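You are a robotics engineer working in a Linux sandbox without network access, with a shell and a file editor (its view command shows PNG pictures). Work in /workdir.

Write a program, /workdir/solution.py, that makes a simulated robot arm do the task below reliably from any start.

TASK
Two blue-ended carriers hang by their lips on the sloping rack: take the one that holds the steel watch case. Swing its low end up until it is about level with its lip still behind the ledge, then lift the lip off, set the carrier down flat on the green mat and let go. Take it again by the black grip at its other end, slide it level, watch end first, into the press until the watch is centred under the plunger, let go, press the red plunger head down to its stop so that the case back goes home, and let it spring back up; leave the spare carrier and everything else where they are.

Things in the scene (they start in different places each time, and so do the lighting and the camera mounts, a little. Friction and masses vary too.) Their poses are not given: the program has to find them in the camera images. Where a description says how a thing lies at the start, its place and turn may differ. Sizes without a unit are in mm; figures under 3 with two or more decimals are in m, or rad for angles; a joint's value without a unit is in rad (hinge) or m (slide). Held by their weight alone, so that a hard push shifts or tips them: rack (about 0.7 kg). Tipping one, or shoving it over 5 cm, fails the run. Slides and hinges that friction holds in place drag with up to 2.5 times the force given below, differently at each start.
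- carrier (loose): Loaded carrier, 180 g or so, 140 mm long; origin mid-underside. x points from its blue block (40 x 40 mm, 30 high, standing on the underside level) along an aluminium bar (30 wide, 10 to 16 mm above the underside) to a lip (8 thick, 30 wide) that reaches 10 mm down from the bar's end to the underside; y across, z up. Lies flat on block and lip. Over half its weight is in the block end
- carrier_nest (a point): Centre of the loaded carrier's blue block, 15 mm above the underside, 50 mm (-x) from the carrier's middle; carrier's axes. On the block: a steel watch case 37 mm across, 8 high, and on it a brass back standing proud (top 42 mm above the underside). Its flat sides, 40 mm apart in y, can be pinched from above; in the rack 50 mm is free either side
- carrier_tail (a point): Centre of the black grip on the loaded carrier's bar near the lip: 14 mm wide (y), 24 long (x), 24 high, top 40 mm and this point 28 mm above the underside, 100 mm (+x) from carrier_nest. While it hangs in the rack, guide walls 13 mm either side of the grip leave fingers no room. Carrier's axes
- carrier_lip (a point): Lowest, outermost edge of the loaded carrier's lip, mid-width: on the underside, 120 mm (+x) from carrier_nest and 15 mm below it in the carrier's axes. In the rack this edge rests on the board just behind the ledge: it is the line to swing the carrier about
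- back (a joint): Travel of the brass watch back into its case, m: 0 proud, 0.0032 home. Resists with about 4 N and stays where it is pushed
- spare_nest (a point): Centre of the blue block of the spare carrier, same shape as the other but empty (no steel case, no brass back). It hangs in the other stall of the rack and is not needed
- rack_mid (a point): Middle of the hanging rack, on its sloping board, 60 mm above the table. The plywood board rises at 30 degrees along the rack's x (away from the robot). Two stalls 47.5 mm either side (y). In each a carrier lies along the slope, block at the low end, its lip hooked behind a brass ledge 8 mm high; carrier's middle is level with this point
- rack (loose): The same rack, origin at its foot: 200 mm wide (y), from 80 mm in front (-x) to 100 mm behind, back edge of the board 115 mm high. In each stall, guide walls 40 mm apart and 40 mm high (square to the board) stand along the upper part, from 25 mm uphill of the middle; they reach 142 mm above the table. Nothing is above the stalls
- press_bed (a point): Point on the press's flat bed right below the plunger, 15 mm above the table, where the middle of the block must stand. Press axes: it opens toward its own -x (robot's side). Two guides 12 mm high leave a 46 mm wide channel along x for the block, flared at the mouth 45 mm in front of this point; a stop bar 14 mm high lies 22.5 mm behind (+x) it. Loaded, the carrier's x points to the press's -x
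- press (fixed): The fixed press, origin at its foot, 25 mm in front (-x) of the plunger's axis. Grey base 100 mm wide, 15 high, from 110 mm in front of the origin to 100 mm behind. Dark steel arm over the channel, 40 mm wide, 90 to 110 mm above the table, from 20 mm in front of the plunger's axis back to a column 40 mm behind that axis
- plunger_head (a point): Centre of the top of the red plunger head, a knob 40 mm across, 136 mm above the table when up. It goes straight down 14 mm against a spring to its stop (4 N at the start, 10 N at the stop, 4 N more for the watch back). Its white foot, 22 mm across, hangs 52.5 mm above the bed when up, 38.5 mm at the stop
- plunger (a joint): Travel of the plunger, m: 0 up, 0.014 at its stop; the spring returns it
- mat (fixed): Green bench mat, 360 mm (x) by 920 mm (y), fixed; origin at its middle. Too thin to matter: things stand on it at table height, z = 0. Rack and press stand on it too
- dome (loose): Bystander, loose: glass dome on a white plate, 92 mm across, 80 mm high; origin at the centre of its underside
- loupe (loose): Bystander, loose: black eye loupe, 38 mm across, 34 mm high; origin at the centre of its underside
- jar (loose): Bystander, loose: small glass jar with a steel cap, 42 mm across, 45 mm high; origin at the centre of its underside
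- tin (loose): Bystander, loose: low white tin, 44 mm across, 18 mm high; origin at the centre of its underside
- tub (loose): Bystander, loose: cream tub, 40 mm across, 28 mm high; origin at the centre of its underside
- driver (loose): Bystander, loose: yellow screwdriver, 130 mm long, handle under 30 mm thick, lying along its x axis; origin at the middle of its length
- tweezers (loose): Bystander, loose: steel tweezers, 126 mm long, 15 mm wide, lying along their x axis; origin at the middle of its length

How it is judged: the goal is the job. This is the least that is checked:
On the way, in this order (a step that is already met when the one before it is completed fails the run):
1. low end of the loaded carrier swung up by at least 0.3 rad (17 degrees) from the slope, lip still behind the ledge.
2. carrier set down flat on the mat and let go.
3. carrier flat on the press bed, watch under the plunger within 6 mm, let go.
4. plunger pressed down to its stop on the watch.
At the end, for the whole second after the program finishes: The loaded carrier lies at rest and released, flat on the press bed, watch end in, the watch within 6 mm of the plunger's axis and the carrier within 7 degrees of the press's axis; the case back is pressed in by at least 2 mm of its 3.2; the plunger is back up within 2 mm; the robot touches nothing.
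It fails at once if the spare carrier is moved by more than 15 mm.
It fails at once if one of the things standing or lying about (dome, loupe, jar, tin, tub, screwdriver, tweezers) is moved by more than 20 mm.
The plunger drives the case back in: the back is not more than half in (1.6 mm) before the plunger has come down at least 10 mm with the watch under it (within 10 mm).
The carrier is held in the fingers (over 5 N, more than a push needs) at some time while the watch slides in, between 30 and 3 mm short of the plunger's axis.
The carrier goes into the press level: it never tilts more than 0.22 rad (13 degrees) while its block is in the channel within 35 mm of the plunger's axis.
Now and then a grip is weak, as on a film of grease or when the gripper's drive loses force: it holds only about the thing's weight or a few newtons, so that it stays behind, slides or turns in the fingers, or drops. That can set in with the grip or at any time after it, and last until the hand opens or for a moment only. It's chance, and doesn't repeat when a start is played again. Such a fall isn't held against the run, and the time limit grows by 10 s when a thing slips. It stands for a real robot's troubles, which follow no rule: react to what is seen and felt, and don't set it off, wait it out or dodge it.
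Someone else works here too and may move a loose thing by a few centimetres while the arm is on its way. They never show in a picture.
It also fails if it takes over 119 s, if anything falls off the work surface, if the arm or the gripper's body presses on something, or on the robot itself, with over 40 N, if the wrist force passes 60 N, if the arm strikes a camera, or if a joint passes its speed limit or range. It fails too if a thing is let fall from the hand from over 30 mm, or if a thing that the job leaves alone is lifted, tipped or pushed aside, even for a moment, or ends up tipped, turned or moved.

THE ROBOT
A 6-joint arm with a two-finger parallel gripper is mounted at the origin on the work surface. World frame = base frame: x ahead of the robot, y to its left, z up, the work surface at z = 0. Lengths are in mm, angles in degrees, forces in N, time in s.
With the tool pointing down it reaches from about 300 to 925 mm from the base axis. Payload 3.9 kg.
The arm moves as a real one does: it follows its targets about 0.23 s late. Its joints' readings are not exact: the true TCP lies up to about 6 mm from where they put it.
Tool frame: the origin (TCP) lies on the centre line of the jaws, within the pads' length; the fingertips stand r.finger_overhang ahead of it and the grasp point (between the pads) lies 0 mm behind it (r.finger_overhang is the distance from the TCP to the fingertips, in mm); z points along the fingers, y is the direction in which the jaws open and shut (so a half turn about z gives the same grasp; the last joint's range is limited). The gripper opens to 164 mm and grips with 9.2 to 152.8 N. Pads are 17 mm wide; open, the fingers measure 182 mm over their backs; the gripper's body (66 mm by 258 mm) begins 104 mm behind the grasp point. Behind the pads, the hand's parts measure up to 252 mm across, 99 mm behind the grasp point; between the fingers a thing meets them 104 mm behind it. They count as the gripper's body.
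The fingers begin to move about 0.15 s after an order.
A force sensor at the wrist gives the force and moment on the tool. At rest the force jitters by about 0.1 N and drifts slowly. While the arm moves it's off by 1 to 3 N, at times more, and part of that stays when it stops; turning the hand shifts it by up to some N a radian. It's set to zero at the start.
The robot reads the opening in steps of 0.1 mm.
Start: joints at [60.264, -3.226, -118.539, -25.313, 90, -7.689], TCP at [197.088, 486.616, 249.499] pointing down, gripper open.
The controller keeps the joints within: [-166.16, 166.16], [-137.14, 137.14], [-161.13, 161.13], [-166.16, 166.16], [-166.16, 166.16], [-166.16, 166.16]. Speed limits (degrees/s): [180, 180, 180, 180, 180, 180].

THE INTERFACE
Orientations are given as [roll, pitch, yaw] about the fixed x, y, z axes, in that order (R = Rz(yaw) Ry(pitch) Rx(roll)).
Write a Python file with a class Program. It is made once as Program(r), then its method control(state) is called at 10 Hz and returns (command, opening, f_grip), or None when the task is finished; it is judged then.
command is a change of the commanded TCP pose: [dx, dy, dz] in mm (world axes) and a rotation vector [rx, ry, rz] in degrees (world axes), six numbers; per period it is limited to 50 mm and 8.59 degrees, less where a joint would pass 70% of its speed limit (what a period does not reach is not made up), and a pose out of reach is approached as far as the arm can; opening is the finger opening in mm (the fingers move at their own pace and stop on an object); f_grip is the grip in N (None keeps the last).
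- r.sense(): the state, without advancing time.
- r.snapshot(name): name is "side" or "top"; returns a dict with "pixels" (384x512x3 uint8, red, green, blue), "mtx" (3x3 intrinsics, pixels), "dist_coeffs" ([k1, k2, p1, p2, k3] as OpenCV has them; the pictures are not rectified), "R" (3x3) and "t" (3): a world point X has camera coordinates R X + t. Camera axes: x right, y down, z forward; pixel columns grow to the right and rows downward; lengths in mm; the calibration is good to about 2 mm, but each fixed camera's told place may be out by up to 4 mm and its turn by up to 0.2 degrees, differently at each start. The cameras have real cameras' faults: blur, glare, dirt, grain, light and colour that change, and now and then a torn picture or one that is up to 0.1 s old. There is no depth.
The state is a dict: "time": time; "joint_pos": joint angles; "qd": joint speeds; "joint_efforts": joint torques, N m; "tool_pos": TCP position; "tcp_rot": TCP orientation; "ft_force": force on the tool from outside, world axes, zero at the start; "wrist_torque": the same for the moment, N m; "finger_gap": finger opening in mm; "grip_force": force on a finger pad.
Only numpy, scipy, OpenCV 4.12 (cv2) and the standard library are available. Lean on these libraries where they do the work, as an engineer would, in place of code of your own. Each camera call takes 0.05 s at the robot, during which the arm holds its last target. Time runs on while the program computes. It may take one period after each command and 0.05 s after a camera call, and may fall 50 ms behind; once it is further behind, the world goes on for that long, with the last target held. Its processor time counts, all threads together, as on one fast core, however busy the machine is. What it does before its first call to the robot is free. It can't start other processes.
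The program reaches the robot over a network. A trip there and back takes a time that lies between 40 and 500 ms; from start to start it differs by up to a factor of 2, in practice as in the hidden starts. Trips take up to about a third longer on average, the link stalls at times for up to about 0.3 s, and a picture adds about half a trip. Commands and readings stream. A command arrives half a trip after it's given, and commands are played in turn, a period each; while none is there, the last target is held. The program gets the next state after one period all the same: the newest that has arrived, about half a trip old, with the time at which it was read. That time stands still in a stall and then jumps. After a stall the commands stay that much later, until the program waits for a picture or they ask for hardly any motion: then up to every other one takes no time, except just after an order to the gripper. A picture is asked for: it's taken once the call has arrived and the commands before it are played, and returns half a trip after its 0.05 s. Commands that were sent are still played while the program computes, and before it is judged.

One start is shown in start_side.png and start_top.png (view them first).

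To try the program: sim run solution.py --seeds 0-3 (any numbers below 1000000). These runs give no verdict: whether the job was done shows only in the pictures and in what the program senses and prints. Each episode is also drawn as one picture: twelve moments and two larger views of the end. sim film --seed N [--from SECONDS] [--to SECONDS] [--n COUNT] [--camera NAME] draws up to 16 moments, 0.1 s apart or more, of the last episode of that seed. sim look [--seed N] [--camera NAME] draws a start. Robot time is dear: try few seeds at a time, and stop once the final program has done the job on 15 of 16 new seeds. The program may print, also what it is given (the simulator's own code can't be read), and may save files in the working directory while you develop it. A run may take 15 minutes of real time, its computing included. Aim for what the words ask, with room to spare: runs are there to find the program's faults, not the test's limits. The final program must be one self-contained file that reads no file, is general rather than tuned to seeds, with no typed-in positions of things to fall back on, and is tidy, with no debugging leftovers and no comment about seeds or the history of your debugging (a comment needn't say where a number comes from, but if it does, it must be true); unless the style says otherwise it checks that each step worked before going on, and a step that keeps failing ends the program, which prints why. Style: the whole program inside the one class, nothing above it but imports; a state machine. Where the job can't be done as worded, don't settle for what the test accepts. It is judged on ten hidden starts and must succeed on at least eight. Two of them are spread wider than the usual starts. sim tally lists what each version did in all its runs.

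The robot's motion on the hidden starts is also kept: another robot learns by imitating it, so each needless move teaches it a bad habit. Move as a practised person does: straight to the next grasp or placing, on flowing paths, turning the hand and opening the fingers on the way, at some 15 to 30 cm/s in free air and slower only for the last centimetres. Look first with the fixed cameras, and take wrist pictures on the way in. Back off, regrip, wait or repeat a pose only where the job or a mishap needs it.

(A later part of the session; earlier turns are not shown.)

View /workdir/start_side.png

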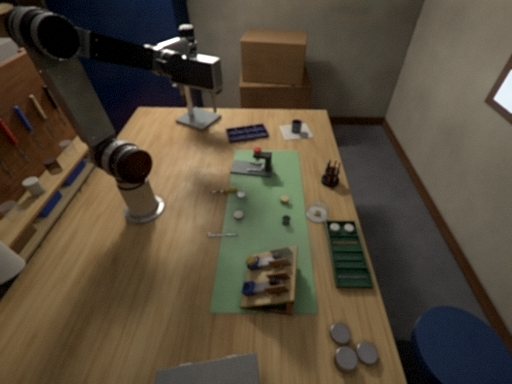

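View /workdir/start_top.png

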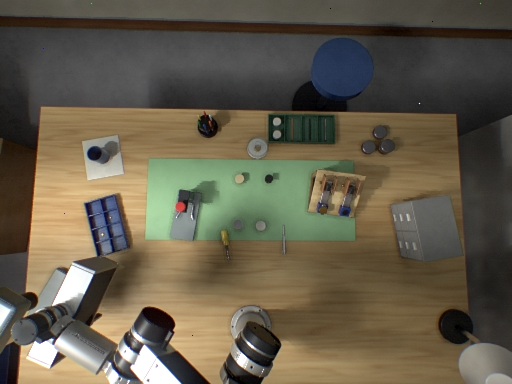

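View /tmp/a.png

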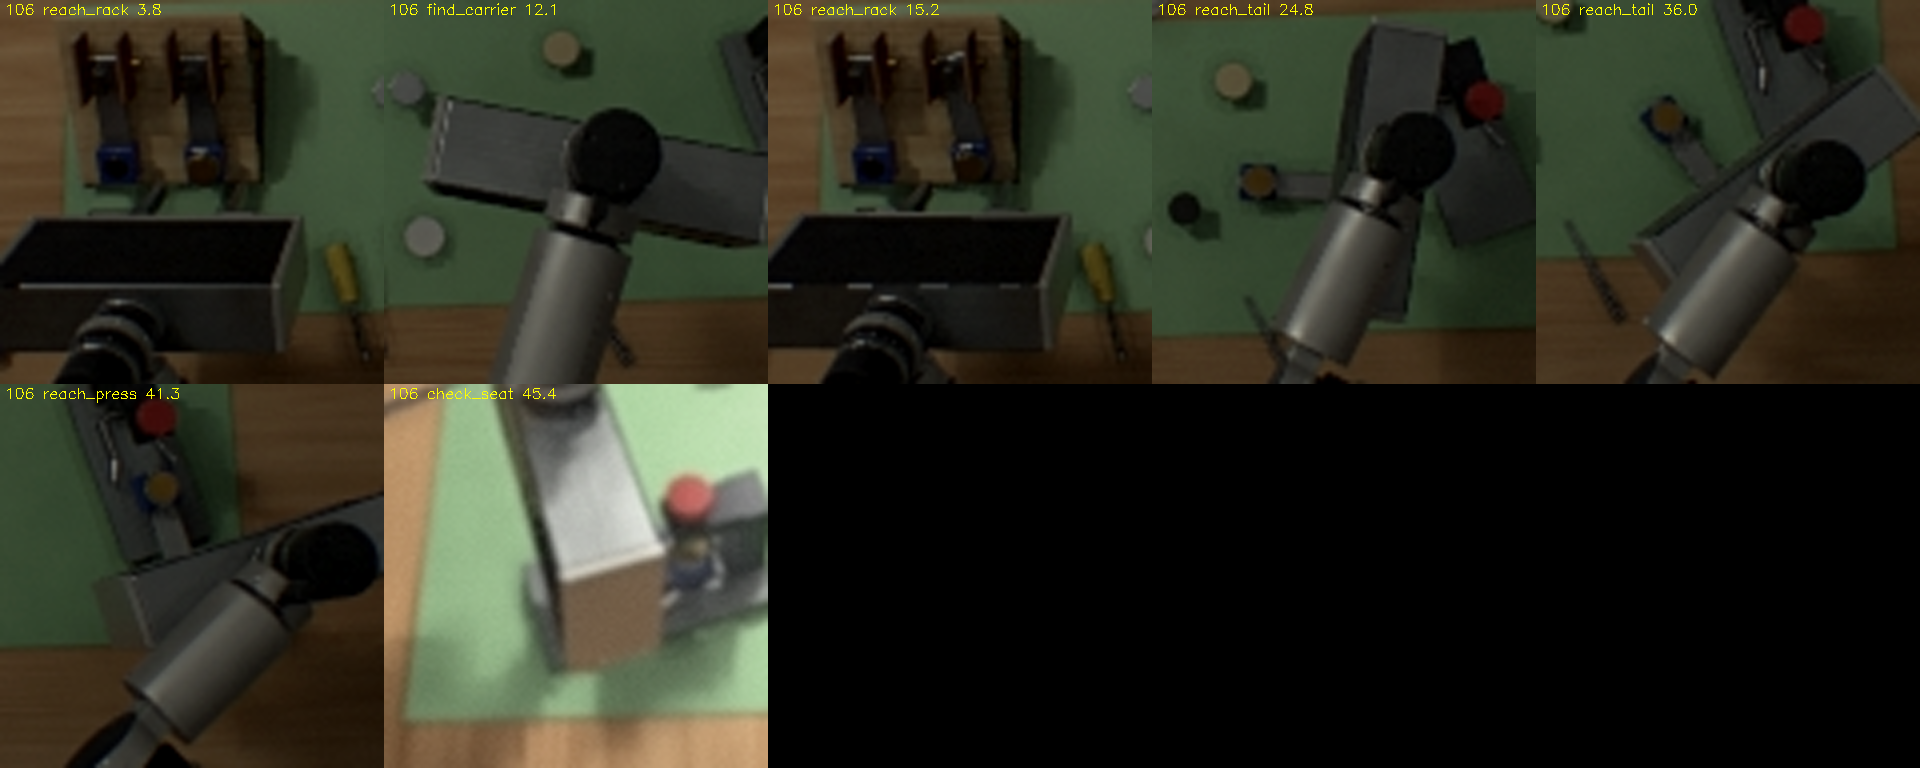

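```bash
cd /workdir && wc -l solution.py && sed -n 1,480p solution.py
```

```bash
cd /workdir && sed -n 480,1070p solution.py | head -c 29000
```

```text
1063 solution.py
import cv2
import numpy as np
from scipy.ndimage import maximum_filter1d
from scipy.spatial.transform import Rotation


class Program:
    """Takes the loaded carrier off the rack, regrasps it on the mat, loads the press and works it.

    A state machine: each state is a generator that yields once a control period and returns the name
    of the next state. InterruptedError reports a mishap and leads to "recover"; RuntimeError ends the run.

    Things are found by comparing renderings of their models with the top camera's pictures. The hand is
    found the same way before each delicate move, which cancels the camera's and the arm's errors.
    A hand pose is [x, y, z, yaw, pitch] of a frame at the TCP with z pointing away from the fingertips.
    The carrier's frame has its origin under the middle of the block and x toward the lip.
    Units: mm, degrees, N, s.
    """

    PERIOD = 0.1
    SMOOTHING = np.array([1, 2, 3, 2, 1]) / 9      # blends the legs of a path into one flowing move
    FAST, NEAR, TURN_RATE = 260.0, 90.0, 75.0
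    MAX_TRIES = 5

    SLOPE, STALL, BED, KNOB, STROKE = 30.0, 47.5, 15.0, 136.0, 13.7
    LIP, TAIL = 120.0, 100.0
    BLOCK_WIDTH, TAIL_WIDTH = 40.0, 14.0
    BLOCK_GRASP = (8.0, 0.0, 24.0)                 # TCP in the carrier's frame, close to its centre of mass
    TAIL_GRASP = (TAIL, 0.0, 34.5)
    FIRM_GRIP, SLIDING_GRIP, BLOCK_GRIP, LIGHT_GRIP = 60.0, 32.0, 22.0, 10.0
    MOMENT = 0.14                                  # N m, of the carrier held level by the black grip
    PRELOAD, SPRING, PUSH = 3.7, 0.43, 22.0        # plunger: N, N/mm, and more than spring and watch back resist
    CLUTTER = 48.0                                 # the bystanders on the mat are lower than this

    BODY = [(x, y, z) for x in (-33, 33) for y in range(-129, 130, 43) for z in (99, 135, 170, 205)]
    SHOULDER, SIDESTEP, LINKS, TOOL = 273.5, 70.2, (423.0, 355.6, 222.6), 294.3
    ELBOW_RANGE, WRIST_RANGE = 152.0, 161.0
    HAND_MOMENT = 0.25                             # kg m, of the hand about the force sensor
    STIFFNESS = 21.0                               # N/mm, vertical, at 540 mm reach; falls with reach squared

    MAT, PLY, WALL, GREY = (130, 175, 130), (175, 140, 90), (115, 75, 45), (105, 105, 110)
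    BLUE, BRASS, STEEL, BLACK, RED = (35, 55, 135), (150, 110, 45), (125, 125, 128), (35, 35, 38), (200, 45, 45)

    CELL = 5.0
    GRID = np.stack(np.meshgrid(np.arange(250, 850, CELL), np.arange(-650, 650, CELL), [0.0],
                                indexing="ij"), -1)[:, :, 0]
    SHIFT = np.array([[2.0, 0, 0, 0, 0, 0], [0, 2.0, 0, 0, 0, 0]])
    PLANAR = np.vstack([SHIFT, [0, 0, 0, 0, 0, 1.5]])

    def __init__(self, r):
        cv2.setNumThreads(1)
        self.r = r
        self.rack_models = {side: self.model(self.rack_parts(side)) for side in (-1, 1)}
        self.press_model = self.model(self.press_parts())
        self.seated_models = [self.model(self.press_parts() + self.carrier_parts(self.frame(-short, 0, self.BED, 180)))
                              for short in (0, 12, 26)]
        self.carrier_model = self.model(self.carrier_parts())
        self.hand_model = self.model(self.hand_parts())
        self.now = self.sent = self.trail = self.free = self.spot = None
        self.held = None            # width of what the fingers should be holding
        self.unladen = None         # wrist moment without the carrier, while its weight is being watched
        self.firm = None            # pad force that the grip should keep, while that is being watched
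        self.rested = False         # whether the carrier has lain on the mat
        self.opening, self.grip = 76.0, self.BLOCK_GRIP
        self.bias = np.zeros(2)     # where the top camera sees the hand, less where the arm says it is
        self.askew = np.eye(4)      # how the carrier hangs, relative to the middle of its stall
        self.recent = []
        self.machine = self.run()

    def control(self, state):
        self.now = state
        if not self.recent or state["time"] > self.recent[-1]["time"] + 0.04:
            self.recent = self.recent[-5:] + [state]
        if self.sent is None:
            self.start = self.reading()
            self.rest_at(self.start)
        try:
            target = next(self.machine)
        except StopIteration:
            return None
        turn = self.frame(*target)[:3, :3] @ self.frame(*self.sent)[:3, :3].T
        command = np.r_[target[:3] - self.sent[:3], Rotation.from_matrix(turn).as_rotvec(degrees=True)]
        self.sent = target
        return command, self.opening, self.grip

    def run(self):
        self.state, tries = "survey", {}
        while self.state != "done":
            tries[self.state] = tries.get(self.state, 0) + 1
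            try:
                if tries[self.state] > self.MAX_TRIES:
                    raise RuntimeError("it keeps failing")
                self.state = yield from getattr(self, self.state)()
            except InterruptedError as mishap:
                print(f"{self.now['time']:.1f} s, {self.state}: {mishap}")
                self.state, self.interrupted = "recover", self.state
            except RuntimeError as reason:
                print(f"Giving up in {self.state}: {reason}")
                return
        print("Done: the case back is pressed home.")

    # ------------------------------------------------------------------ states

    def survey(self):
        """Find the rack, the loaded stall, the press and the free parts of the mat."""
        self.first = view = self.look("top")
        centres, yaws = [(570, y) for y in range(-440, 441, 220)], range(-35, 36, 10)
        rack_score, rack = self.search(self.rack_models[1], view, centres, yaws, (200, 120))
        press_score, press = self.search(self.press_model, view, centres, yaws, (200, 120))
        self.press = self.fit(self.press_model, press, view, self.PLANAR)["pose"]
        rack = self.fit(self.rack_models[1], rack, view, self.PLANAR)["pose"]
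        brass = {side: self.brassiness(view, rack @ self.stall(side)) for side in (-1, 1)}
        self.note("survey", rack_score, press_score, brass[1], brass[-1])
        if min(rack_score, press_score) < 0.3 or abs(brass[1] - brass[-1]) < 6:
            print("The rack, its watch or the press is not clear in the picture.")
            yield from self.hold(5)
            return "survey"
        self.side = max(brass, key=brass.get)
        self.rack = rack if self.side == 1 else self.fit(self.rack_models[-1], rack, view, self.PLANAR)["pose"]
        self.map_table(view)
        return "reach_rack"

    def reach_rack(self):
        """Fly to just above the block, then see where the hand is and whether the rack has been moved."""
        self.carrier = self.hanging()
        yaw = self.choose_block_grasp()
        self.opening = 76.0
        yield from self.fly(self.hand_for(self.carrier @ self.frame(-15, 0, 55), yaw), self.NEAR)
        view = yield from self.stop_and_look()
        moved = self.track_rack(view)
        self.map_table(view)
        return "reach_rack" if moved else "take_block"

    def take_block(self):
        yield from self.descend()
        yield from self.close_on(self.BLOCK_WIDTH, self.BLOCK_GRIP, self.choose_spot)
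        return "unhook"

    def unhook(self):
        """Swing the block up about the lip until level, lift the lip off the ledge and draw it out."""
        lip = self.carrier @ self.frame(self.LIP)
        swing = [lip @ self.frame(1.5 * part, 0, 1.5 * part, pitch=self.SLOPE * part) @ self.frame(-self.LIP)
                 for part in np.linspace(0, 1, 7)]
        yield from self.follow([self.hand_for(pose) for pose in swing], 55)
        for back, up, speed in (0, 3, 15), (0, 24, 70), (40, 48, 130):
            yield from self.move(self.hand_for(swing[-1] @ self.frame(-back, 0, up)), speed)
        return "lay_down"

    def lay_down(self):
        """Carry the carrier to the free spot, set it down and let go."""
        yield from self.fly(self.hand_for(self.spot @ self.frame(z=15), self.spot_yaw), 120)
        yield from self.set_down(self.spot)
        return "reach_tail"

    def reach_tail(self):
        """Move over the black grip and see that the carrier lies where it should."""
        yaw = self.choose_tail_grasp()
        above = self.hand_for(self.carrier @ self.frame(z=31), yaw)
        yield from self.move(np.r_[self.goal[:2], max(self.goal[2], above[2]), self.goal[3:]], 150)
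        self.opening = 50.0
        yield from self.fly(above, self.NEAR)
        view = yield from self.stop_and_look()
        if not self.in_channel(self.carrier):
            seen = self.see_carrier(view, self.carrier, self.PLANAR, expected=True)
            self.note("carrier", seen, self.carrier)
            if seen is None or self.apart(seen, self.carrier) > 16:
                raise InterruptedError("the carrier is not lying where it was")
            if abs(self.unwrap(self.yaw_of(seen) - self.yaw_of(self.carrier), 0)) > 5:
                self.carrier = seen
            self.carrier = self.nudge(self.carrier, np.r_[seen[:3, 3] - self.carrier[:3, 3], 0, 0, 0])
        return "take_tail"

    def take_tail(self):
        """Grip, and lift far enough to feel that the watch end comes along."""
        yield from self.descend()
        unladen = yield from self.close_on(self.TAIL_WIDTH, self.FIRM_GRIP)
        if self.in_channel(self.carrier):
            return "slide_in"
        start = self.goal
        yield from self.follow([start + [0, 0, 8, 0, 0], start + [0, 0, 40, 0, 0]], np.array([80, 55]))
        while self.recent[-4]["tool_pos"][2] < start[2] + 2 and self.goal[2] < start[2] + 60:
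            yield self.step(self.goal + [0, 0, 2, 0, 0])
        self.unladen = unladen
        yield from self.hold(1)
        if not self.rested:
            self.choose_spot()
            return "lay_down"
        return "reach_press"

    def reach_press(self):
        """Bring the watch end before the mouth of the channel and see how the carrier lies in the hand."""
        yield from self.fly(self.hand_for(self.loaded(82, 30), self.press_yaw), 150)
        yield from self.move(self.hand_for(self.loaded(66, 17)), self.NEAR)
        view = yield from self.stop_and_look()
        yield from self.hold(1)
        expected = self.frame(*self.goal) @ np.linalg.inv(self.grasp)
        seen = self.see_carrier(view, expected, self.SHIFT, expected=True)
        self.note("held", seen, expected)
        if seen is None or self.apart(seen, expected) > 10:
            raise InterruptedError("the carrier has shifted in the fingers")
        self.grasp = np.linalg.inv(seen) @ self.frame(*self.goal)
        self.cover(view, seen)
        press = self.fit(self.press_model, self.press, view, self.SHIFT)["pose"]
        self.note("press", press, self.press)
        if self.apart(press, self.press) > 4:       # one of the pictures was torn: go by the one that shows both
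            self.press = press
        return "slide_in"

    def slide_in(self):
        """Slide the carrier level along the channel, just clear of the bed, and let go."""
        self.unladen, self.firm, self.grip = None, None, self.SLIDING_GRIP
        short = self.shortfall(self.frame(*self.goal) @ np.linalg.inv(self.grasp))
        for stage, speed in (60, 50), (10, 50), (0.5, 30):
            yield from self.move(self.hand_for(self.loaded(min(stage, short), 4.5)), speed)
        yield from self.set_down(self.loaded(0.5, 0))
        return "check_seat"

    def check_seat(self):
        """While the fingers open, see from the side that the watch stands under the plunger."""
        view = self.look("side")
        _, press = self.search(self.seated_models[0], view, [self.press[:2, 3]], [self.yaw_of(self.press)], (16, 16))
        errors = []
        for model in self.seated_models:
            yield self.step(self.goal + [0, 0, 12, 0, 0])
            errors.append(self.fit(model, press, view, self.SHIFT)["error"])
        self.note("seat", *(errors / errors[0]))
        if min(errors) < 0.96 * errors[0]:
            raise InterruptedError("the watch seems short of the plunger")
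        return "push_plunger"

    def push_plunger(self):
        """Push the knob down with the closed fingertips until it is felt to stand on its stop."""
        top = self.KNOB + self.r.finger_overhang

        def over(x, z):
            return np.r_[self.apply(self.press, [x, 0, z]), min(self.press_yaws(), key=lambda yaw: abs(yaw - self.goal[3])), 0]

        self.opening, self.grip = 0.0, self.LIGHT_GRIP
        if self.goal[2] > top:
            yield from self.fly(over(-20, top + 25), 150)
        else:
            yield from self.follow([over(-90, 115), over(-60, top + 20), over(-15, top + 25)], 170)
        yield from self.follow([over(0, top + 16), over(0, top + 8)], np.array([70, 35]))
        stiffness = self.STIFFNESS * (540 / np.linalg.norm(self.press[:2, 3])) ** 2
        floor, free, touch = top - 8, [], None
        for _ in range(100):
            z, force = self.now["tool_pos"][2], self.now["ft_force"][2]
            if touch is None:
                zero = np.median([f for _, f in free[-5:]] or [force])
                if z < top + 10 and force - zero > 2.5:
                    touch = z + np.clip((force - zero - self.PRELOAD) / self.SPRING, 0.2, max(0.2, free[-1][0] - z))
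                    floor = touch - self.STROKE - 0.4 - self.PUSH / stiffness
                free.append((z, force))
            elif force - zero > self.PUSH:
                break
            descent = np.clip(self.goal[2] - floor, 1 / stiffness, 1.0 if touch is None else 1.6)
            yield self.step(self.goal - [0, 0, descent, 0, 0])
        self.note("pressed", touch, touch - z, force - zero)
        home = touch is not None and touch - z > self.STROKE - 2 and force - zero > self.PUSH
        self.rest_at(self.sent)
        yield from self.follow([over(0, top + 5), over(0, top + 35)], np.array([50, 120]))
        if not home:
            raise InterruptedError("the plunger was not felt to reach its stop")
        yield from self.hold(5)
        return "done"

    def recover(self):
        """After a mishap, put down a carrier that is still in the fingers, or else go and find it."""
        width, self.held, self.unladen, self.firm = self.held, None, None, None
        self.mishap_at = self.reading()
        if width is not None:
            self.grip = self.FIRM_GRIP
        yield from self.hold(11)
        gap = self.now["finger_gap"]
        if width is None or gap < 0.7 * width or self.interrupted in ("slide_in", "right_carrier"):
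            self.opening = min(gap + 20, 164.0)
            yield from self.hold(2)
            return "find_carrier"
        self.held = gap
        if self.TAIL_WIDTH + 2 < gap < self.BLOCK_WIDTH - 2:        # it has slid down and hangs by the watch
            self.grasp = self.frame(z=22) @ self.grasp
        return "put_back" if self.interrupted == "take_tail" else "lay_down_hanging"

    def put_back(self):
        """Lower the carrier to where it was just lifted from, for a new grip."""
        yield from self.set_down(self.carrier)
        return "reach_tail"

    def lay_down_hanging(self):
        """Lower a carrier that may hang at any angle along an arc about its free end, so that it unfolds flat."""
        self.choose_spot()
        by_tail = self.grasp[0, 3] > self.LIP / 2
        free_end = self.spot @ self.frame(-20 if by_tail else self.LIP)
        flat = self.hand_for(self.spot, self.spot_yaw)
        arm = self.apply(np.linalg.inv(free_end), flat[:3])
        arc = [np.r_[self.apply(free_end @ self.frame(pitch=-angle if by_tail else angle), arm) + [0, 0, 8], flat[3:]]
               for angle in np.linspace(70, 0, 8)]
        yield from self.fly(arc[0] + [0, 0, 15, 0, 0], self.NEAR, dangling=True)
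        self.grip = self.BLOCK_GRIP
        yield from self.follow(arc, 60)
        yield from self.set_down(self.spot)
        return "reach_tail"

    def find_carrier(self):
        """Draw back, look for the carrier all over the table and go on from the way it lies."""
        bearing = np.arctan2(self.mishap_at[1], self.mishap_at[0])
        for lookout in bearing - np.copysign(0.7, bearing), bearing + np.copysign(0.7, bearing), None:
            if lookout is None or abs(lookout) > 1:
                yield from self.fly(self.start, 150)
            else:
                yield from self.fly(np.r_[480 * np.cos(lookout), 480 * np.sin(lookout), 200, np.degrees(lookout), 0], 150)
            yield from self.hold(6)
            view = self.look("top")
            carrier = self.locate_carrier(view)
            if carrier is not None:
                break
        else:
            raise RuntimeError("the carrier is not to be seen, upright or on its side")
        self.note("found", carrier)
        self.carrier = carrier
        if not self.upright(carrier):
            return "right_carrier"
        askew = np.linalg.inv(self.rack @ self.stall(self.side)) @ carrier
        if np.all(np.abs(askew[:3, 3]) < [6, 15, 6]) and abs(self.heading(askew)) < 12:
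            self.askew = self.frame(y=askew[1, 3])
            return "reach_rack"
        if self.apart(carrier, self.loaded(0, 0)) < 4:
            return "push_plunger"
        outline = self.apply(carrier, [(x, y, 0) for x in np.linspace(-20, self.LIP, 15) for y in (-15, 15)])
        fingers = self.apply(carrier, [(self.TAIL, y, 0) for y in range(-35, 36, 5)])
        on_mat = self.at(self.free, outline).all()
        self.rested |= on_mat
        if (on_mat and self.at(self.free, fingers).all()) or np.linalg.norm(carrier[:2, 3] - self.press[:2, 3]) < 75:
            return "reach_tail"
        return "pick_up"

    def pick_up(self):
        """Take a carrier that lies in an awkward place by its block, to set it down on the mat."""
        yaw = self.choose_block_grasp()
        self.opening = 62.0
        yield from self.fly(self.hand_for(self.carrier @ self.frame(z=50), yaw), self.NEAR)
        yield from self.stop_and_look()
        yield from self.descend()
        yield from self.close_on(self.BLOCK_WIDTH, self.BLOCK_GRIP)
        yield from self.move(self.goal + [0, 0, 45, 0, 0], self.NEAR)
        return "lay_down_hanging"

    def right_carrier(self):
        """Pinch a carrier that lies on its side from end to end, and roll it onto its underside."""
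        up = np.sign(self.carrier[2, 1])
        x, y, z = self.apply(self.carrier, [self.LIP / 2 - 10, 3 * up, 17])
        heading = self.heading(self.carrier)
        yaw = min(self.yaw_choices(self.frame(x, y, z, heading + 90), 25), key=lambda yaw: abs(yaw - self.goal[3]))
        way = up * np.sign(self.unwrap(yaw - heading, 0))

        def possible(lean):
            hand = np.array([x, y, z, yaw, lean])
            return self.joints(hand + [0, 0, 20, 0, 0])[0] < self.ELBOW_RANGE and self.clearance(hand, self.BODY) > 4

        first, last = (max([0] + [lean for lean in range(5, 51, 5) if possible(sign * lean)]) for sign in (-way, way))
        last = min(last, 90 - first)
        if first + last < 50:
            raise RuntimeError("there is no room to roll the carrier upright")
        left = np.radians(90 - first - last)
        self.opening = 164.0
        yield from self.fly(np.array([x, y, z + 55, yaw, -way * first]), self.NEAR)
        yield from self.stop_and_look()
        yield from self.move(np.array([x, y, z, yaw, -way * first]), 60)
        yield from self.close_on(self.LIP + 20, self.BLOCK_GRIP)
        yield from self.follow([[x, y, z + 15, yaw, -way * first], [x, y, z + 15, yaw, way * last]], 60)
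        yield from self.move(np.array([x, y, 23 * np.sin(left) + 17 * np.cos(left) + 5, yaw, way * last]), 25)
        self.firm, self.grip = None, self.LIGHT_GRIP
        yield from self.hold(6)
        self.opening, self.held = 164.0, None
        yield from self.hold(4)
        yield from self.move(self.goal + [0, 0, 60, 0, 0], self.NEAR)
        self.mishap_at = self.goal
        return "find_carrier"

    def note(self, *values):
        pass

    # ------------------------------------------------------------------ moving

    @property
    def goal(self):
        return self.trail[-1]

    def pose_of(self, state):
        return self.frame(*state["tool_pos"], *state["tcp_rot"][::-1]) @ self.frame(roll=180)

    def reading(self):
        """The hand pose that the arm reports, in the top camera's frame."""
        hand = self.flatten(self.pose_of(self.now), self.now["joint_pos"][0] - self.now["joint_pos"][5])
        hand[:2] += self.bias
        return hand

    def rest_at(self, hand):
        self.sent = hand
        self.trail = np.tile(hand, (len(self.SMOOTHING), 1))

    def step(self, hand):
        """Add one period's pose to the path and return the smoothed target, unless the grip has failed."""
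        if self.held is not None and self.now["finger_gap"] < self.held - 2:
            raise InterruptedError("the carrier has slipped in the fingers")
        if self.firm is not None and self.now["grip_force"] < 0.8 * self.firm:
            raise InterruptedError("the grip has weakened")
        if self.unladen is not None:
            sense = np.sign(self.grasp[0, 0])
            missing = self.MOMENT - sense * (self.unladen - self.wrist_moment())
            if missing > 0.6 * self.MOMENT:
                raise InterruptedError("the weight of the watch end is not felt")
            self.unladen += 0.15 * sense * missing      # the sensor drifts slowly as the hand turns
        self.trail = np.vstack([self.trail[1:], hand])
        return self.SMOOTHING @ self.trail

    def wrist_moment(self):
        """Recent moment about the jaws' axis, N m, less what the hand's own weight and acceleration cause."""
        times = np.array([state["time"] for state in self.recent])
        hands = np.array([self.pose_of(state) for state in self.recent])
        speeds = np.diff(hands[:, :3] @ [0, 0, 150, 1], axis=0) / np.diff(times)[:, None] / 1000
        spans = (times[2:] - times[:-2]) / 2
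        pull = np.diff(speeds, axis=0) / spans[:, None] + [0, 0, 9.81]
        torques = np.array([state["wrist_torque"] for state in self.recent[1:-1]])
        torques = torques - self.HAND_MOMENT * np.cross(hands[1:-1, :3, 2], pull)
        return np.average(np.sum(torques * hands[1:-1, :3, 1], axis=1), weights=spans)

    def hold(self, periods):
        for _ in range(periods):
            yield self.step(self.goal)

    def follow(self, path, speed):
        """Run through a list of hand poses at the given speed, slower where the turn takes longer."""
        path = np.vstack([self.goal, path])
        legs = np.diff(path, axis=0)
        times = np.maximum(np.linalg.norm(legs[:, :3], axis=1) / speed, np.linalg.norm(legs[:, 3:], axis=1) / self.TURN_RATE)
        times = np.r_[0, np.cumsum(times + 1e-6)]
        for t in np.linspace(0, times[-1], max(1, round(times[-1] / self.PERIOD)) + 1)[1:]:
            yield self.step(np.array([np.interp(t, times, column) for column in path.T]))

    def move(self, hand, speed):
        yield from self.follow([hand], speed)

    def fly(self, hand, landing_speed, dangling=False):
        """Go to a pose in one arc that clears everything on the table, with the carrier if it is held."""
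        way = hand - self.goal
        duration = max(np.linalg.norm(way[:2]) / self.FAST, np.linalg.norm(way[3:]) / self.TURN_RATE)
        path = np.linspace(self.goal, hand, 3 + int(duration / 0.05))
        radius = np.linalg.norm(path[:, :2], axis=1)
        path[:, :2] *= np.maximum(1, min(420, radius[0], radius[-1]) / radius)[:, None]
        outline = [(0, y, -self.r.finger_overhang) for y in np.linspace(-1, 1, 7) * (self.opening / 2 + 9)]
        outline += self.BODY
        if self.held is not None:
            load = [(x, y, 0) for x in np.linspace(-20, self.LIP, 8) for y in (-20, 0, 20)]
            outline = np.vstack([outline, self.apply(np.linalg.inv(self.grasp), load)])
        if dangling:
            outline = np.vstack([outline, [(x, y, -self.LIP - 5) for x in (-30, 0, 30) for y in (-20, 20)]])
        lowest = [pose[2] + 12 - self.clearance(pose, outline) for pose in path]
        # The arm lags and rounds corners, so each height is reached a little early and kept a little longer.
        path[:, 2] = np.maximum(path[:, 2], maximum_filter1d(lowest, 7))
        for _ in range(len(path) ** 2 // 4):
            path[1:-1, 2] = np.maximum(path[1:-1, 2], (path[:-2, 2] + path[2:, 2]) / 2)
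        path = np.vstack([path, hand])
        to_go = np.cumsum(np.linalg.norm(np.diff(path[:, :3], axis=0), axis=1)[::-1])[::-1]
        yield from self.follow(path, np.r_[150, np.minimum(self.FAST, landing_speed + 2.5 * np.r_[to_go[1:], 0])])

    def descend(self):
        """Go down into the chosen grasp of the carrier."""
        yield from self.follow([self.hand_for(self.carrier @ self.frame(z=z)) for z in (26, 8, 0)], np.array([self.NEAR, 80, 50]))

    def close_on(self, width, grip, meanwhile=None):
        """Close the fingers and check what they hold. Returns the wrist moment from just before."""
        yield from self.hold(4)
        unladen = self.wrist_moment()
        self.opening, self.grip = 0.0, grip
        yield from self.hold(1)
        if meanwhile:
            meanwhile()
        for _ in range(18):
            yield from self.hold(1)
```

```text
            yield from self.hold(1)
            gap, force = self.now["finger_gap"], self.now["grip_force"]
            if abs(gap - width) < 2 and force > 0.85 * grip:
                self.held, self.firm = width, force
                return unladen
            if gap < width - 2:
                break
        raise InterruptedError(f"the fingers closed to {gap:.1f} mm with {force:.0f} N instead of {width:.0f} mm")

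    def set_down(self, place):
        """Lower the carrier until it is felt to stand, then let go. A light grip slips before the force grows."""
        self.unladen, self.firm, self.grip = None, None, self.LIGHT_GRIP
        aloft = np.median([state["ft_force"][2] for state in self.recent])
        level = self.hand_for(place)[2]
        yield from self.move(self.hand_for(place @ self.frame(z=4)), 40)
        while self.now["ft_force"][2] - aloft < 7:
            if self.goal[2] < level - 6:
                self.opening, self.held = self.held + 22, None
                raise InterruptedError("the carrier was not felt to touch down")
            yield self.step(self.goal - [0, 0, np.clip(self.goal[2] - level - 0.3, 0.2, 1.0), 0, 0])
        self.note("down", self.now["tool_pos"][2] - level, self.sent[2] - level)
        self.rest_at(self.sent)
        self.opening, self.held = self.held + 22, None
        self.carrier, self.rested = place, self.rested or place is self.spot
        yield from self.hold(2)

    # ------------------------------------------------------------------ planning

    def stall(self, side):
        return self.frame(z=60, pitch=-self.SLOPE) @ self.frame(-50, side * self.STALL)

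    def hanging(self):
        return self.rack @ self.stall(self.side) @ self.askew

    def loaded(self, short, above):
        """The carrier's pose in line with the press, short of the plunger's axis and above the bed."""
        return self.press @ self.frame(-short, 0, self.BED + above, 180)

    def shortfall(self, carrier):
        return -(np.linalg.inv(self.press) @ carrier)[0, 3]

    def in_channel(self, carrier):
        short = self.shortfall(carrier)
        return short < 50 and self.apart(carrier, self.loaded(short, 0)) < 15

    def resting(self, x, y, yaw):
        """The pose in which an upright carrier lies on the table, the press's base or the rack's board."""
        flat, along = self.frame(x, y, 0, yaw), np.arange(-20, self.LIP + 1, 4)
        line = self.apply(flat, np.c_[along, 0 * along, 0 * along])
        u, v, _ = self.apply(np.linalg.inv(self.press), line).T
        ground = np.where((np.abs(u + 30) < 105) & (np.abs(v) < 55), self.BED, 0)
        u, v, _ = self.apply(np.linalg.inv(self.rack), line).T
        ground = np.where((np.abs(u - 11) < 84) & (np.abs(v) < 100), 60 + u * np.tan(np.radians(self.SLOPE)), ground)
        ground = ground - 10 * ((along > 20) & (along < self.LIP - 8))
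        a, b = np.meshgrid(np.flatnonzero(along <= 20), np.flatnonzero(along > 20))
        slopes = (ground[b] - ground[a]) / (along[b] - along[a])
        best = np.argmax(ground[a] + slopes * (23 - along[a]))
        slope, support = slopes.flat[best], a.flat[best]
        return self.frame(x, y, ground[support] - slope * along[support], yaw, -np.degrees(np.arctan(slope)))

    def hand_for(self, carrier, near_yaw=None):
        """The hand pose that goes with a pose of the carrier in the present grasp."""
        return self.flatten(carrier @ self.grasp, self.goal[3] if near_yaw is None else near_yaw)

    def joints(self, hand):
        """Elbow bend and last joint's angle for a hand pose."""
        pose = self.frame(*hand)
        wrist = self.apply(pose, [0, 0, self.TOOL])
        base = np.arctan2(wrist[1], wrist[0]) - np.arcsin(min(1, self.SIDESTEP / np.hypot(*wrist[:2])))
        left = np.array([-np.sin(base), np.cos(base), 0])
        link = np.cross(left, pose[:3, 2])
        link /= np.linalg.norm(link)
        span = wrist - self.LINKS[2] * link - self.SIDESTEP * left - [0, 0, self.SHOULDER]
        upper, fore = self.LINKS[:2]
        elbow = np.degrees(np.arccos(np.clip((span @ span - upper ** 2 - fore ** 2) / (2 * upper * fore), -1, 1)))
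        last = np.degrees(np.arctan2(link @ pose[:3, 1], link @ pose[:3, 0]))
        return elbow, self.unwrap(last, np.degrees(base) - hand[3])

    def yaw_choices(self, pose, spare=0):
        """The hand yaws, half turns apart, with which the last joint can take a pose."""
        choices = []
        for k in range(-2, 3):
            hand = self.flatten(pose @ self.frame(yaw=180 * k), self.yaw_of(pose) + 180 * k)
            if abs(self.joints(hand)[1]) < self.WRIST_RANGE - spare:
                choices.append(hand[3])
        return choices

    def press_yaws(self):
        tail = self.frame(*self.TAIL_GRASP)
        outside, inside = (self.yaw_choices(self.loaded(short, 0) @ tail) for short in (80, 0))
        return [yaw for yaw in outside if np.isclose(yaw, inside).any()]

    def ways_to_press(self, carrier_yaw, ends):
        """Pairs of hand yaws: one to take the black grip with, and the one it leads to at the press."""
        half_turn = self.yaw_of(self.press) + 180 - carrier_yaw
        return [(end - self.unwrap(half_turn, turn), end) for end in ends for turn in (-180, 180)]

    def choose_block_grasp(self):
        """Stand the hand as square to the slope as the elbow allows, turned to suit the half turn to come."""
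        for lean in np.arange(0, self.SLOPE + 1, 5):
            grasp = self.frame(*self.BLOCK_GRASP, pitch=lean)
            poses = [self.carrier @ self.frame(-15, 0, z) @ grasp for z in (0, 55)]
            if all(self.joints(self.flatten(pose, 0))[0] < self.ELBOW_RANGE for pose in poses):
                break
        ways = self.ways_to_press(self.yaw_of(self.carrier), self.press_yaws())
        yaw = min(self.yaw_choices(poses[0]),
                  key=lambda yaw: abs(yaw - self.goal[3]) + 2 * min(abs(start - yaw) for start, _ in ways))
        self.grasp = grasp @ self.frame(yaw=yaw - self.yaw_of(self.carrier))
        return yaw

    def choose_tail_grasp(self):
        grasp = self.frame(*self.TAIL_GRASP)
        choices = self.yaw_choices(self.carrier @ grasp)
        ways = self.ways_to_press(self.yaw_of(self.carrier), self.press_yaws())
        ways = [way for way in ways if np.isclose(way[0], choices).any()]
        if not ways:
            raise RuntimeError("the wrist cannot turn the carrier into the press")
        yaw, self.press_yaw = min(ways, key=lambda way: abs(way[0] - self.goal[3]) + abs(way[1] - way[0]))
        self.grasp = grasp @ self.frame(yaw=yaw - self.yaw_of(self.carrier))
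        return yaw

    def choose_spot(self):
        """Pick the place and heading on the mat with room for the hand and the quickest way to the press."""
        room = cv2.distanceTransform(self.free, cv2.DIST_L2, 5) * self.CELL
        headroom = cv2.distanceTransform((self.heights < 86).astype(np.uint8), cv2.DIST_L2, 5) * self.CELL
        spots = self.GRID[::2, ::2][room[::2, ::2] > 20]
        mouth = self.loaded(66, 0)[:3, 3]
        tail, ends = self.frame(*self.TAIL_GRASP), self.press_yaws()
        body = [(0, y, 105) for y in np.linspace(-110, 110, 7)]
        best = (np.inf, None, None)

        def least(field, points):
            return self.at(field, spots[:, None] + points).min(1)

        def strain(place, yaw):
            base = np.arctan2(place[:, 1], place[:, 0]) - self.SIDESTEP / np.hypot(place[:, 0], place[:, 1])
            return 100 * (np.abs(np.degrees(base) - yaw) > self.WRIST_RANGE - 12)

        def duration(way, turn):
            way = np.linalg.norm(way[:, :2], axis=1) / self.FAST
            return np.hypot(way, turn / self.TURN_RATE)

        for yaw in self.goal[3] + np.arange(-180, 181, 10):
            turned = self.frame(yaw=yaw - self.yaw_of(self.grasp))
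            ways = self.ways_to_press(self.yaw_of(turned), ends)
            grips = spots + self.apply(turned, [self.TAIL, 0, 0])
            cost = duration(spots - self.goal[:3], yaw - self.goal[3]) + strain(spots, yaw)
            cost += np.min([duration(spots - mouth, end - start) + abs(start - yaw) / self.TURN_RATE + strain(grips, start)
                            for start, end in ways], axis=0)
            margin = least(room, self.apply(turned, [(x, y, 0) for x in np.linspace(0, self.LIP - 10, 6) for y in (-15, 15)]))
            cost += 0.02 * np.maximum(0, 50 - margin) + 0.5 * np.maximum(0, 30 - margin)
            margin = least(headroom, np.vstack([self.apply(turned @ hand, body) for hand in (self.grasp, tail)]))
            cost += 0.02 * np.maximum(0, 70 - margin) + 0.5 * np.maximum(0, 48 - margin)
            cost += 0.1 * np.maximum(0, 420 - np.minimum(np.linalg.norm(spots, axis=1), np.linalg.norm(grips, axis=1)))
            cost += 1.5 * self.hiddenness(spots, grips)
            if len(spots) and cost.min() < best[0]:
                best = (cost.min(), self.frame(*spots[cost.argmin()]) @ turned, yaw)
        self.note("spot", *best)
        if best[0] > 20:
            raise RuntimeError("there is no room on the mat")
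        _, self.spot, self.spot_yaw = best

    def hiddenness(self, blocks, grips):
        """How far (0 to 1) a hand hovering over the black grip would hide the block from the top camera."""
        sight = self.first["eye"] - blocks
        at_hand, at_wrist = (blocks + sight * z / sight[:, 2:] - grips for z in (305, 360))
        beside_hand = np.sum(at_hand[:, :2] * (blocks - grips)[:, :2], axis=1) / self.TAIL - 33
        inward = -grips[:, :2] / np.linalg.norm(grips, axis=1, keepdims=True)
        along = np.maximum(0, np.sum(at_wrist[:, :2] * inward, axis=1, keepdims=True))
        beside_wrist = np.linalg.norm(at_wrist[:, :2] - along * inward, axis=1) - 55
        return np.clip(1 - np.minimum(beside_hand, beside_wrist) / 35, 0, 1)

    def map_table(self, view):
        """Mark the bare parts of the mat, and how high things stand everywhere else."""
        log = np.log(cv2.GaussianBlur(self.table_map(view, view["image"]), (0, 0), 0.8) + 10)
        green = log[..., 1] - np.maximum(log[..., 0], log[..., 2])
        green, light = (np.clip(a, 0, 255).astype(np.uint8) for a in (green * 500, (log[..., 1] - 3.2) * 100))
        free = green > np.maximum(0.6 * cv2.medianBlur(green, 25), 50)
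        thin = [cv2.medianBlur(a, 9).astype(np.float32) - a for a in (green, light)]
        thin = cv2.blur(thin[0] / 25 + np.abs(thin[1]) / 20, (1, 3))
        free &= thin < max(1, 5 * np.median(np.abs(thin[free])))
        if self.free is not None:
            free = np.where(self.table_map(view, view["hidden"]) > 0, self.free, free)
        _, labels, sizes, _ = cv2.connectedComponentsWithStats(free.astype(np.uint8), connectivity=4)
        sizes = sizes[1:, cv2.CC_STAT_AREA]
        free = np.isin(labels, 1 + np.flatnonzero(sizes > 0.15 * sizes.max(initial=0)))
        self.heights = np.where(free, 0, self.CLUTTER).astype(np.float32)
        x, y, _ = np.moveaxis(self.apply(np.linalg.inv(self.rack), self.GRID), -1, 0)
        on = (np.abs(x - 8) < 95) & (np.abs(y) < 103)
        self.heights[on] = np.minimum(110 + x[on] * np.tan(np.radians(self.SLOPE)), 142)
        x, y, _ = np.moveaxis(self.apply(np.linalg.inv(self.press), self.GRID), -1, 0)
        self.heights[(np.abs(x - 25) < 47) & (np.abs(y) < 22)] = self.KNOB
        self.free = (self.heights == 0).astype(np.uint8)
        self.skyline = cv2.dilate(self.heights, np.ones((7, 7)))

    def clearance(self, hand, points):
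        """The least height of points of the hand above whatever stands under or just beside them."""
        points = self.apply(self.frame(*hand), points)
        return np.min(points[:, 2] - self.at(self.skyline, points))

    def at(self, field, points):
        """A table map's values under the given points."""
        cell = np.rint((points[..., :2] - self.GRID[0, 0, :2]) / self.CELL).astype(int)
        cell = np.clip(cell, 0, np.array(field.shape) - 1)
        return field[cell[..., 0], cell[..., 1]]

    # ------------------------------------------------------------------ geometry

    @staticmethod
    def frame(x=0.0, y=0.0, z=0.0, yaw=0.0, pitch=0.0, roll=0.0):
        pose = np.eye(4)
        pose[:3, :3] = Rotation.from_euler("xyz", [roll, pitch, yaw], degrees=True).as_matrix()
        pose[:3, 3] = x, y, z
        return pose

    @staticmethod
    def apply(pose, points):
        return np.asarray(points, float) @ pose[:3, :3].T + pose[:3, 3]

    @staticmethod
    def yaw_of(pose):
        return np.degrees(np.arctan2(-pose[0, 1], pose[1, 1]))

    @staticmethod
    def heading(pose):
        return np.degrees(np.arctan2(pose[1, 0], pose[0, 0]))

    @staticmethod
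    def upright(pose):
        return pose[2, 2] > 0.5

    @staticmethod
    def unwrap(angle, near):
        return near + (angle - near + 180) % 360 - 180

    def flatten(self, pose, near_yaw):
        """[x, y, z, yaw, pitch] of a frame whose y axis is level."""
        pitch = np.degrees(np.arctan2(-pose[2, 0], pose[2, 2]))
        return np.r_[pose[:3, 3], self.unwrap(self.yaw_of(pose), near_yaw), pitch]

    @staticmethod
    def nudge(pose, twist):
        """Shift a pose and turn it about its own origin, in world axes."""
        moved = pose.copy()
        moved[:3, 3] += twist[:3]
        moved[:3, :3] = cv2.Rodrigues(np.radians(twist[3:]))[0] @ pose[:3, :3]
        return moved

    def apart(self, a, b):
        """The most that two poses disagree about a point 50 mm along x from their origin."""
        points = [(-50, 0, 0), (50, 0, 0)]
        return np.linalg.norm(self.apply(a, points) - self.apply(b, points), axis=1).max()

    # ------------------------------------------------------------------ models

    def prism(self, outline, z0, z1, colour, layer, place):
        n = len(outline)
        ring = np.arange(n)
        corners = self.apply(place, np.c_[np.vstack([outline, outline]), np.repeat([z0, z1], n)])
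        sides = [np.array([i, (i + 1) % n, (i + 1) % n + n, i + n]) for i in ring]
        return dict(corners=corners, faces=[ring + n, ring[::-1]] + sides, colour=colour, layer=layer)

    def box(self, x0, x1, y0, y1, z0, z1, colour, layer=0, place=np.eye(4)):
        return self.prism([(x0, y0), (x1, y0), (x1, y1), (x0, y1)], z0, z1, colour, layer, place)

    def disc(self, radius, z0, z1, colour, layer=0, place=np.eye(4)):
        angles = np.linspace(0, 2 * np.pi, 14, endpoint=False)
        return self.prism(radius * np.c_[np.cos(angles), np.sin(angles)], z0, z1, colour, layer, place)

    def model(self, parts):
        """Gather convex parts for drawing. Each face has a colour label; a disc's rim has one in all."""
        corners, faces, owners, labels, stuffs, shades = [], [], [], [], [self.MAT], [1.0]
        for k, part in enumerate(parts):
            for i, face in enumerate(part["faces"]):
                if i < 3 or len(part["faces"]) == 6:
                    stuffs.append(part["colour"])
                    shades.append(1.0 if i == 0 else 0.7)
                faces.append(face + sum(map(len, corners)))
                owners.append(k)
                labels.append(len(stuffs) - 1)
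            corners.append(part["corners"])
        points = np.vstack(corners)
        a, b, c = (points[[face[i] for face in faces]] for i in range(3))
        return dict(points=points, faces=faces, labels=labels, stuffs=np.array(stuffs),
                    colours=(np.array(stuffs) * np.c_[shades]).astype(np.float32),
                    anchors=a, normals=np.cross(b - a, c - b),
                    centres=np.array([corners[k].mean(0) for k in owners]),
                    layers=np.array([parts[k]["layer"] for k in owners]))

    def carrier_parts(self, place=np.eye(4), loaded=True):
        parts = [self.box(112, 120, -15, 15, 0, 10, self.STEEL, 1, place),
                 self.box(20, 120, -15, 15, 10, 16, self.STEEL, 2, place),
                 self.box(-20, 20, -20, 20, 0, 30, self.BLUE, 3, place),
                 self.box(88, 112, -7, 7, 16, 40, self.BLACK, 3, place)]
        if not loaded:
            return parts + [self.disc(11, 30, 30.5, self.BLACK, 4, place)]
        return parts + [self.disc(18.5, 30, 38, self.STEEL, 4, place), self.disc(14.5, 38, 42, self.BRASS, 5, place)]

    def rack_parts(self, loaded_side):
        board = self.frame(z=60, pitch=-self.SLOPE)
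        parts = [self.box(-83, 108, -100, 100, -10, 0, self.PLY, 0, board)]
        for side in (-1, 1):
            parts.append(self.box(-60, 95, side * 92 - 7, side * 92 + 7, 0, 10, self.WALL, -2))
            parts.append(self.box(78, 95, side * 92 - 7, side * 92 + 7, 10, 100, self.WALL, -1))
            parts += self.carrier_parts(self.stall(side), side == loaded_side)
            for y in side * self.STALL + np.array([-26, 20]):
                parts.append(self.box(25, 95, y, y + 6, 0, 40, self.WALL, 3, board))
        return parts

    def press_parts(self):
        """The press, with its origin on the table under the plunger."""
        parts = [self.box(-135, 75, -50, 50, 0, self.BED, self.GREY),
                 self.box(22.5, 28, -23, 23, self.BED, 29, self.STEEL, 3),
                 self.box(40, 70, -20, 20, self.BED, 90, self.BLACK, 6),
                 self.box(-20, 70, -20, 20, 90, 110, self.BLACK, 7),
                 self.disc(20, 122, self.KNOB, self.RED, 8)]
        for side in (-1, 1):
            guide = self.frame(-22, side * 25.5)
            parts.append(self.box(0, 44.5, -2.5, 2.5, self.BED, 27, self.STEEL, 3, guide))
            parts.append(self.box(-25, 0, -2.5, 2.5, self.BED, 27, self.STEEL, 3, guide @ self.frame(yaw=-22 * side)))
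        return parts

    def hand_parts(self):
        """The gripper's housing and its two dark side panels."""
        panels = [self.box(x - 0.1, x + 0.1, -118, 118, 120, 237, self.BLACK) for x in (-32, 32)]
        return [self.box(-32, 32, -127.5, 127.5, 112, 237, self.STEEL)] + panels

    # ------------------------------------------------------------------ seeing

    def look(self, camera):
        """Take a picture, balance its colours on the mat and mark what the robot hides in it."""
        shot = self.r.snapshot(camera)
        self.now = self.r.sense()
        image = cv2.undistort(shot["pixels"], shot["mtx"], np.asarray(shot["dist_coeffs"])).astype(np.float32)
        view = dict(KR=shot["mtx"] @ shot["R"], eye=-shot["R"].T @ shot["t"], image=image)
        table = cv2.blur(self.table_map(view, image), (3, 3)).reshape(-1, 3)
        green = (table[:, 1] + 10) / (table[:, 0] + 10)
        image *= self.MAT / (np.median(table[green >= np.percentile(green, 80)], axis=0) + 1)
        view["arm"], view["hidden"] = self.robot_masks(view)
        return view

    def stop_and_look(self):
        """Come to rest, take a picture and put the hand's pose right by where it is seen."""
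        yield from self.hold(6)
        for attempt in range(3):
            view, told = self.look("top"), self.reading()
            if attempt == 0 and np.linalg.norm(told - self.goal) > 2.5:      # still on its way
                continue
            seen = self.fit(self.hand_model, self.frame(*told), view, self.SHIFT, behind=self.first, mask="arm")
            shift = seen["pose"][:2, 3] - told[:2]
            self.note("hand", shift, self.bias + shift, seen["error"], told - self.goal)
            if np.linalg.norm(self.bias + shift) < 18:
                self.bias = self.bias + shift
                self.rest_at((self.goal if np.linalg.norm(told - self.goal) < 2.5 else told) + np.r_[shift, 0, 0, 0])
                return view
        raise RuntimeError("the hand is not seen where the arm says it is")

    def track_rack(self, view):
        """Take the rack's pose anew if it has been moved, and say whether it has."""
        model, yaws = self.rack_models[self.side], self.yaw_of(self.rack) + np.arange(-18, 19, 6)
        _, rough = self.search(model, view, [self.rack[:2, 3]], yaws, (70, 70))
        self.note("rack", _, rough, self.rack)
        if self.apart(rough, self.rack) < 3:
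            return False
        seen = self.fit(model, rough, view, self.PLANAR)["pose"]
        self.note("rack fit", seen)
        if self.apart(seen, self.rack) < 5:
            return False
        print("The rack has been moved.")
        self.rack = seen
        return True

    def locate_carrier(self, view):
        """The loaded carrier's pose, if it lies in plain view, upright or on its side; else None."""
        robot = view["hidden"].copy()
        if self.sample(view, robot, self.apply(self.rack, [self.rack_models[1]["points"]])).mean() < 0.3:
            self.track_rack(view)
        self.cover(view, self.rack @ self.stall(-self.side))
        centres = [(x, y) for x in (400, 660) for y in (-370, 0, 370)]

        def guesses():
            yield self.hanging()
            matches = []
            for attitude in np.eye(4), self.frame(z=20, roll=90), self.frame(z=20, roll=-90):
                _, rough = self.search(self.carrier_model, view, centres, range(0, 360, 15), (140, 195), attitude)
                yaws = self.heading(rough) + np.arange(-9, 10, 3)
                near = rough[:2, 3] + [(0, 0), (2, 0), (0, 2), (2, 2)]
                matches.append(self.search(self.carrier_model, view, near, yaws, (15, 15), attitude))
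            self.note("matches", *[m[0] for m in matches])
            yield from (pose for _, pose in sorted(matches, key=lambda match: -match[0]))
            yield self.loaded(35, 0)

        for pose in guesses():
            for _ in range(3):
                if pose is not None:
                    pose = self.see_carrier(view, self.grounded(view, pose) if self.upright(pose) else pose, self.PLANAR)
            if pose is not None:
                return pose if self.sample(view, robot, self.apply(pose, [self.carrier_model["points"]])).mean() < 0.1 else None
        return None

    def cover(self, view, carrier):
        """Leave the pixels of a carrier out of further searches and fits in this view."""
        outline = self.project(view, self.apply(carrier, self.carrier_model["points"]))
        cv2.fillConvexPoly(view["hidden"], cv2.convexHull(np.rint(outline).astype(np.int32)), 1)

    def grounded(self, view, carrier):
        """The resting pose whose block is seen in the same direction as the given carrier's."""
        block = self.apply(carrier, [0, 0, 30])
        sight = (view["eye"] - block) / (view["eye"][2] - block[2])
        for _ in range(3):
            top = self.apply(carrier, [0, 0, 30])
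            x, y, _ = carrier[:3, 3] + block + sight * (top[2] - block[2]) - top
            carrier = self.resting(x, y, self.yaw_of(carrier))
        return carrier

    def robot_masks(self, view):
        """The pixels covered by the arm, and those covered by the arm or the hand."""
        base, shoulder, elbow, wrist = np.radians(self.now["joint_pos"][:4])
        out, left, up = self.frame(yaw=np.degrees(base))[:3, :3].T
        leans = np.cumsum([shoulder, -elbow, wrist])[:, None]
        links = np.array(self.LINKS)[:, None] * (np.sin(leans) * out + np.cos(leans) * up)
        elbow, wrist, head = self.SHOULDER * up + np.cumsum(links, axis=0)
        hand, side, gap = self.frame(*self.reading()), self.SIDESTEP * left, self.now["finger_gap"] / 2
        ball = Rotation.create_group("I").apply([0.6, 0, 0.8])
        arm = [([elbow, wrist], 85), ([wrist - side / 2, wrist + side], 65), ([wrist + side, head + side], 52),
               (self.apply(hand, [(0, 0, 255), (0, 0, 325)]), 44)]
        gripper = [(self.apply(hand, [(x, y, z) for x in (-33, 33) for y in (-129, 129) for z in (106, 237)]), 7)]
        gripper += [(self.apply(hand, [(0, y, -3), (0, y, 110)]), 13) for y in (-gap - 5, gap + 5)]
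        mask, masks = np.zeros(view["image"].shape[:2], np.uint8), []
        for solids in arm, gripper:
            for points, radius in solids:
                outline = self.project(view, (np.array(points)[:, None] + radius * ball).reshape(-1, 3))
                cv2.fillConvexPoly(mask, cv2.convexHull(np.rint(outline).astype(np.int32)), 1)
            masks.append(mask.copy())
        return masks

    @staticmethod
    def project(view, points):
        rays = (points - view["eye"]) @ view["KR"].T
        return rays[..., :2] / rays[..., 2:]

    def sample(self, view, image, points):
        return cv2.remap(image, self.project(view, points).astype(np.float32), None, cv2.INTER_LINEAR)

    def table_map(self, view, image):
        return self.sample(view, image, self.GRID)

    def brassiness(self, view, carrier):
        """Red less blue where a carrier's watch back would be."""
        patch = [[(x, y, 40) for x in range(-9, 10, 3)] for y in range(-9, 10, 3)]
        red, _, blue = self.sample(view, view["image"], self.apply(carrier, patch)).mean((0, 1))
        return red - blue

    def see_carrier(self, view, pose, axes, expected=False):
        """The carrier's pose refined from a guess, or None if its colours are not seen there.

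        It takes blue and brass to know an upright carrier, but either will do where one is expected.
        """
        found = self.fit(self.carrier_model, pose, view, axes, self.first if expected else None)
        seen = []
        for colour in self.BLUE, self.BRASS:
            areas = found["areas"] * np.all(self.carrier_model["stuffs"] == colour, axis=1)
            seen.append(np.log(np.maximum(areas @ found["colours"], 0) / max(areas.sum(), 8) + 15))
        block, back = seen
        blue, brass = block[2] - block[:2].max(), min(back[:2] - back[2]) - max(0, back[0] - back[1] - 0.45)
        self.note("watch", blue, brass)
        if expected:
            there = blue > 0.13 or brass > 0.08
        else:
            there = blue > -0.18 and brass > 0.12 if self.upright(pose) else blue > 0.1
        return found["pose"] if there else None

    def window(self, view, points, margin):
        pixels = self.project(view, points)
        low = np.maximum(np.floor(pixels.min(0) - margin), 0).astype(int)
        high = np.minimum(np.ceil(pixels.max(0) + margin) + 1, view["image"].shape[1::-1]).astype(int)
        return low, high - low

    @staticmethod
    def crop(image, window):
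        (u, v), (width, height) = window
        return image[v:v + height, u:u + width]

    def draw(self, model, pose, view, window, fine):
        """The colour label seen at each of fine x fine points of every pixel in the window."""
        low, size = window
        pixels = self.project(view, self.apply(pose, model["points"]))
        pixels = np.rint(((pixels - low + 0.5) * fine - 0.5) * 16).astype(np.int32)
        eye = (view["eye"] - pose[:3, 3]) @ pose[:3, :3]
        facing = np.flatnonzero(np.sum((eye - model["anchors"]) * model["normals"], axis=1) > 0)
        order = model["layers"] * 1e4 - np.linalg.norm(model["centres"] - eye, axis=1)
        labels = np.zeros(size[::-1] * fine, np.uint8)
        for i in facing[np.argsort(order[facing])]:
            cv2.fillConvexPoly(labels, pixels[model["faces"][i]], model["labels"][i], shift=4)
        return labels

    @staticmethod
    def paint(labels, colours, size):
        return cv2.resize(colours.take(labels, axis=0), tuple(size), interpolation=cv2.INTER_AREA)

    @staticmethod
    def features(image):
        log = np.log(cv2.GaussianBlur(image, (0, 0), 0.8) + 15)
        return log - 0.7 * log.mean(2, keepdims=True)

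    def search(self, model, view, centres, yaws, reach, attitude=np.eye(4)):
        """Score and rough pose of the model's best match among the yaws, within reach of the centres."""
        seen = self.features(view["image"])
        hidden = view["hidden"] > 0
        seen[hidden] = cv2.blur(seen * ~hidden[..., None], (61, 61))[hidden] / (cv2.blur(1.0 - hidden, (61, 61))[hidden, None] + 1e-3)
        best = (-1.0, None)
        for x, y in centres:
            pixels = self.project(view, np.array([[x, y, 40], [x + 1, y, 40], [x, y + 1, 40]]))
            scale = (pixels[1:] - pixels[0]).T
            for yaw in yaws:
                pose = self.frame(x, y, 0, yaw) @ attitude
                points = self.apply(pose, model["points"])
                window, area = self.window(view, points, 3), self.window(view, points, 3 + np.abs(scale) @ reach)
                template = self.features(self.paint(self.draw(model, pose, view, window, 2), model["colours"], window[1]))
                _, score, _, place = cv2.minMaxLoc(cv2.matchTemplate(self.crop(seen, area), template, cv2.TM_CCOEFF_NORMED))
                if score > best[0]:
                    pose[:2, 3] += np.linalg.solve(scale, area[0] + place - window[0])
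                    best = (score, pose)
        return best

    def fit(self, model, pose, view, axes, behind=None, mask="hidden"):
        """Refine a pose along the given twists, coarse to fine, until its rendering matches the picture.

        The faces' colours are so
```

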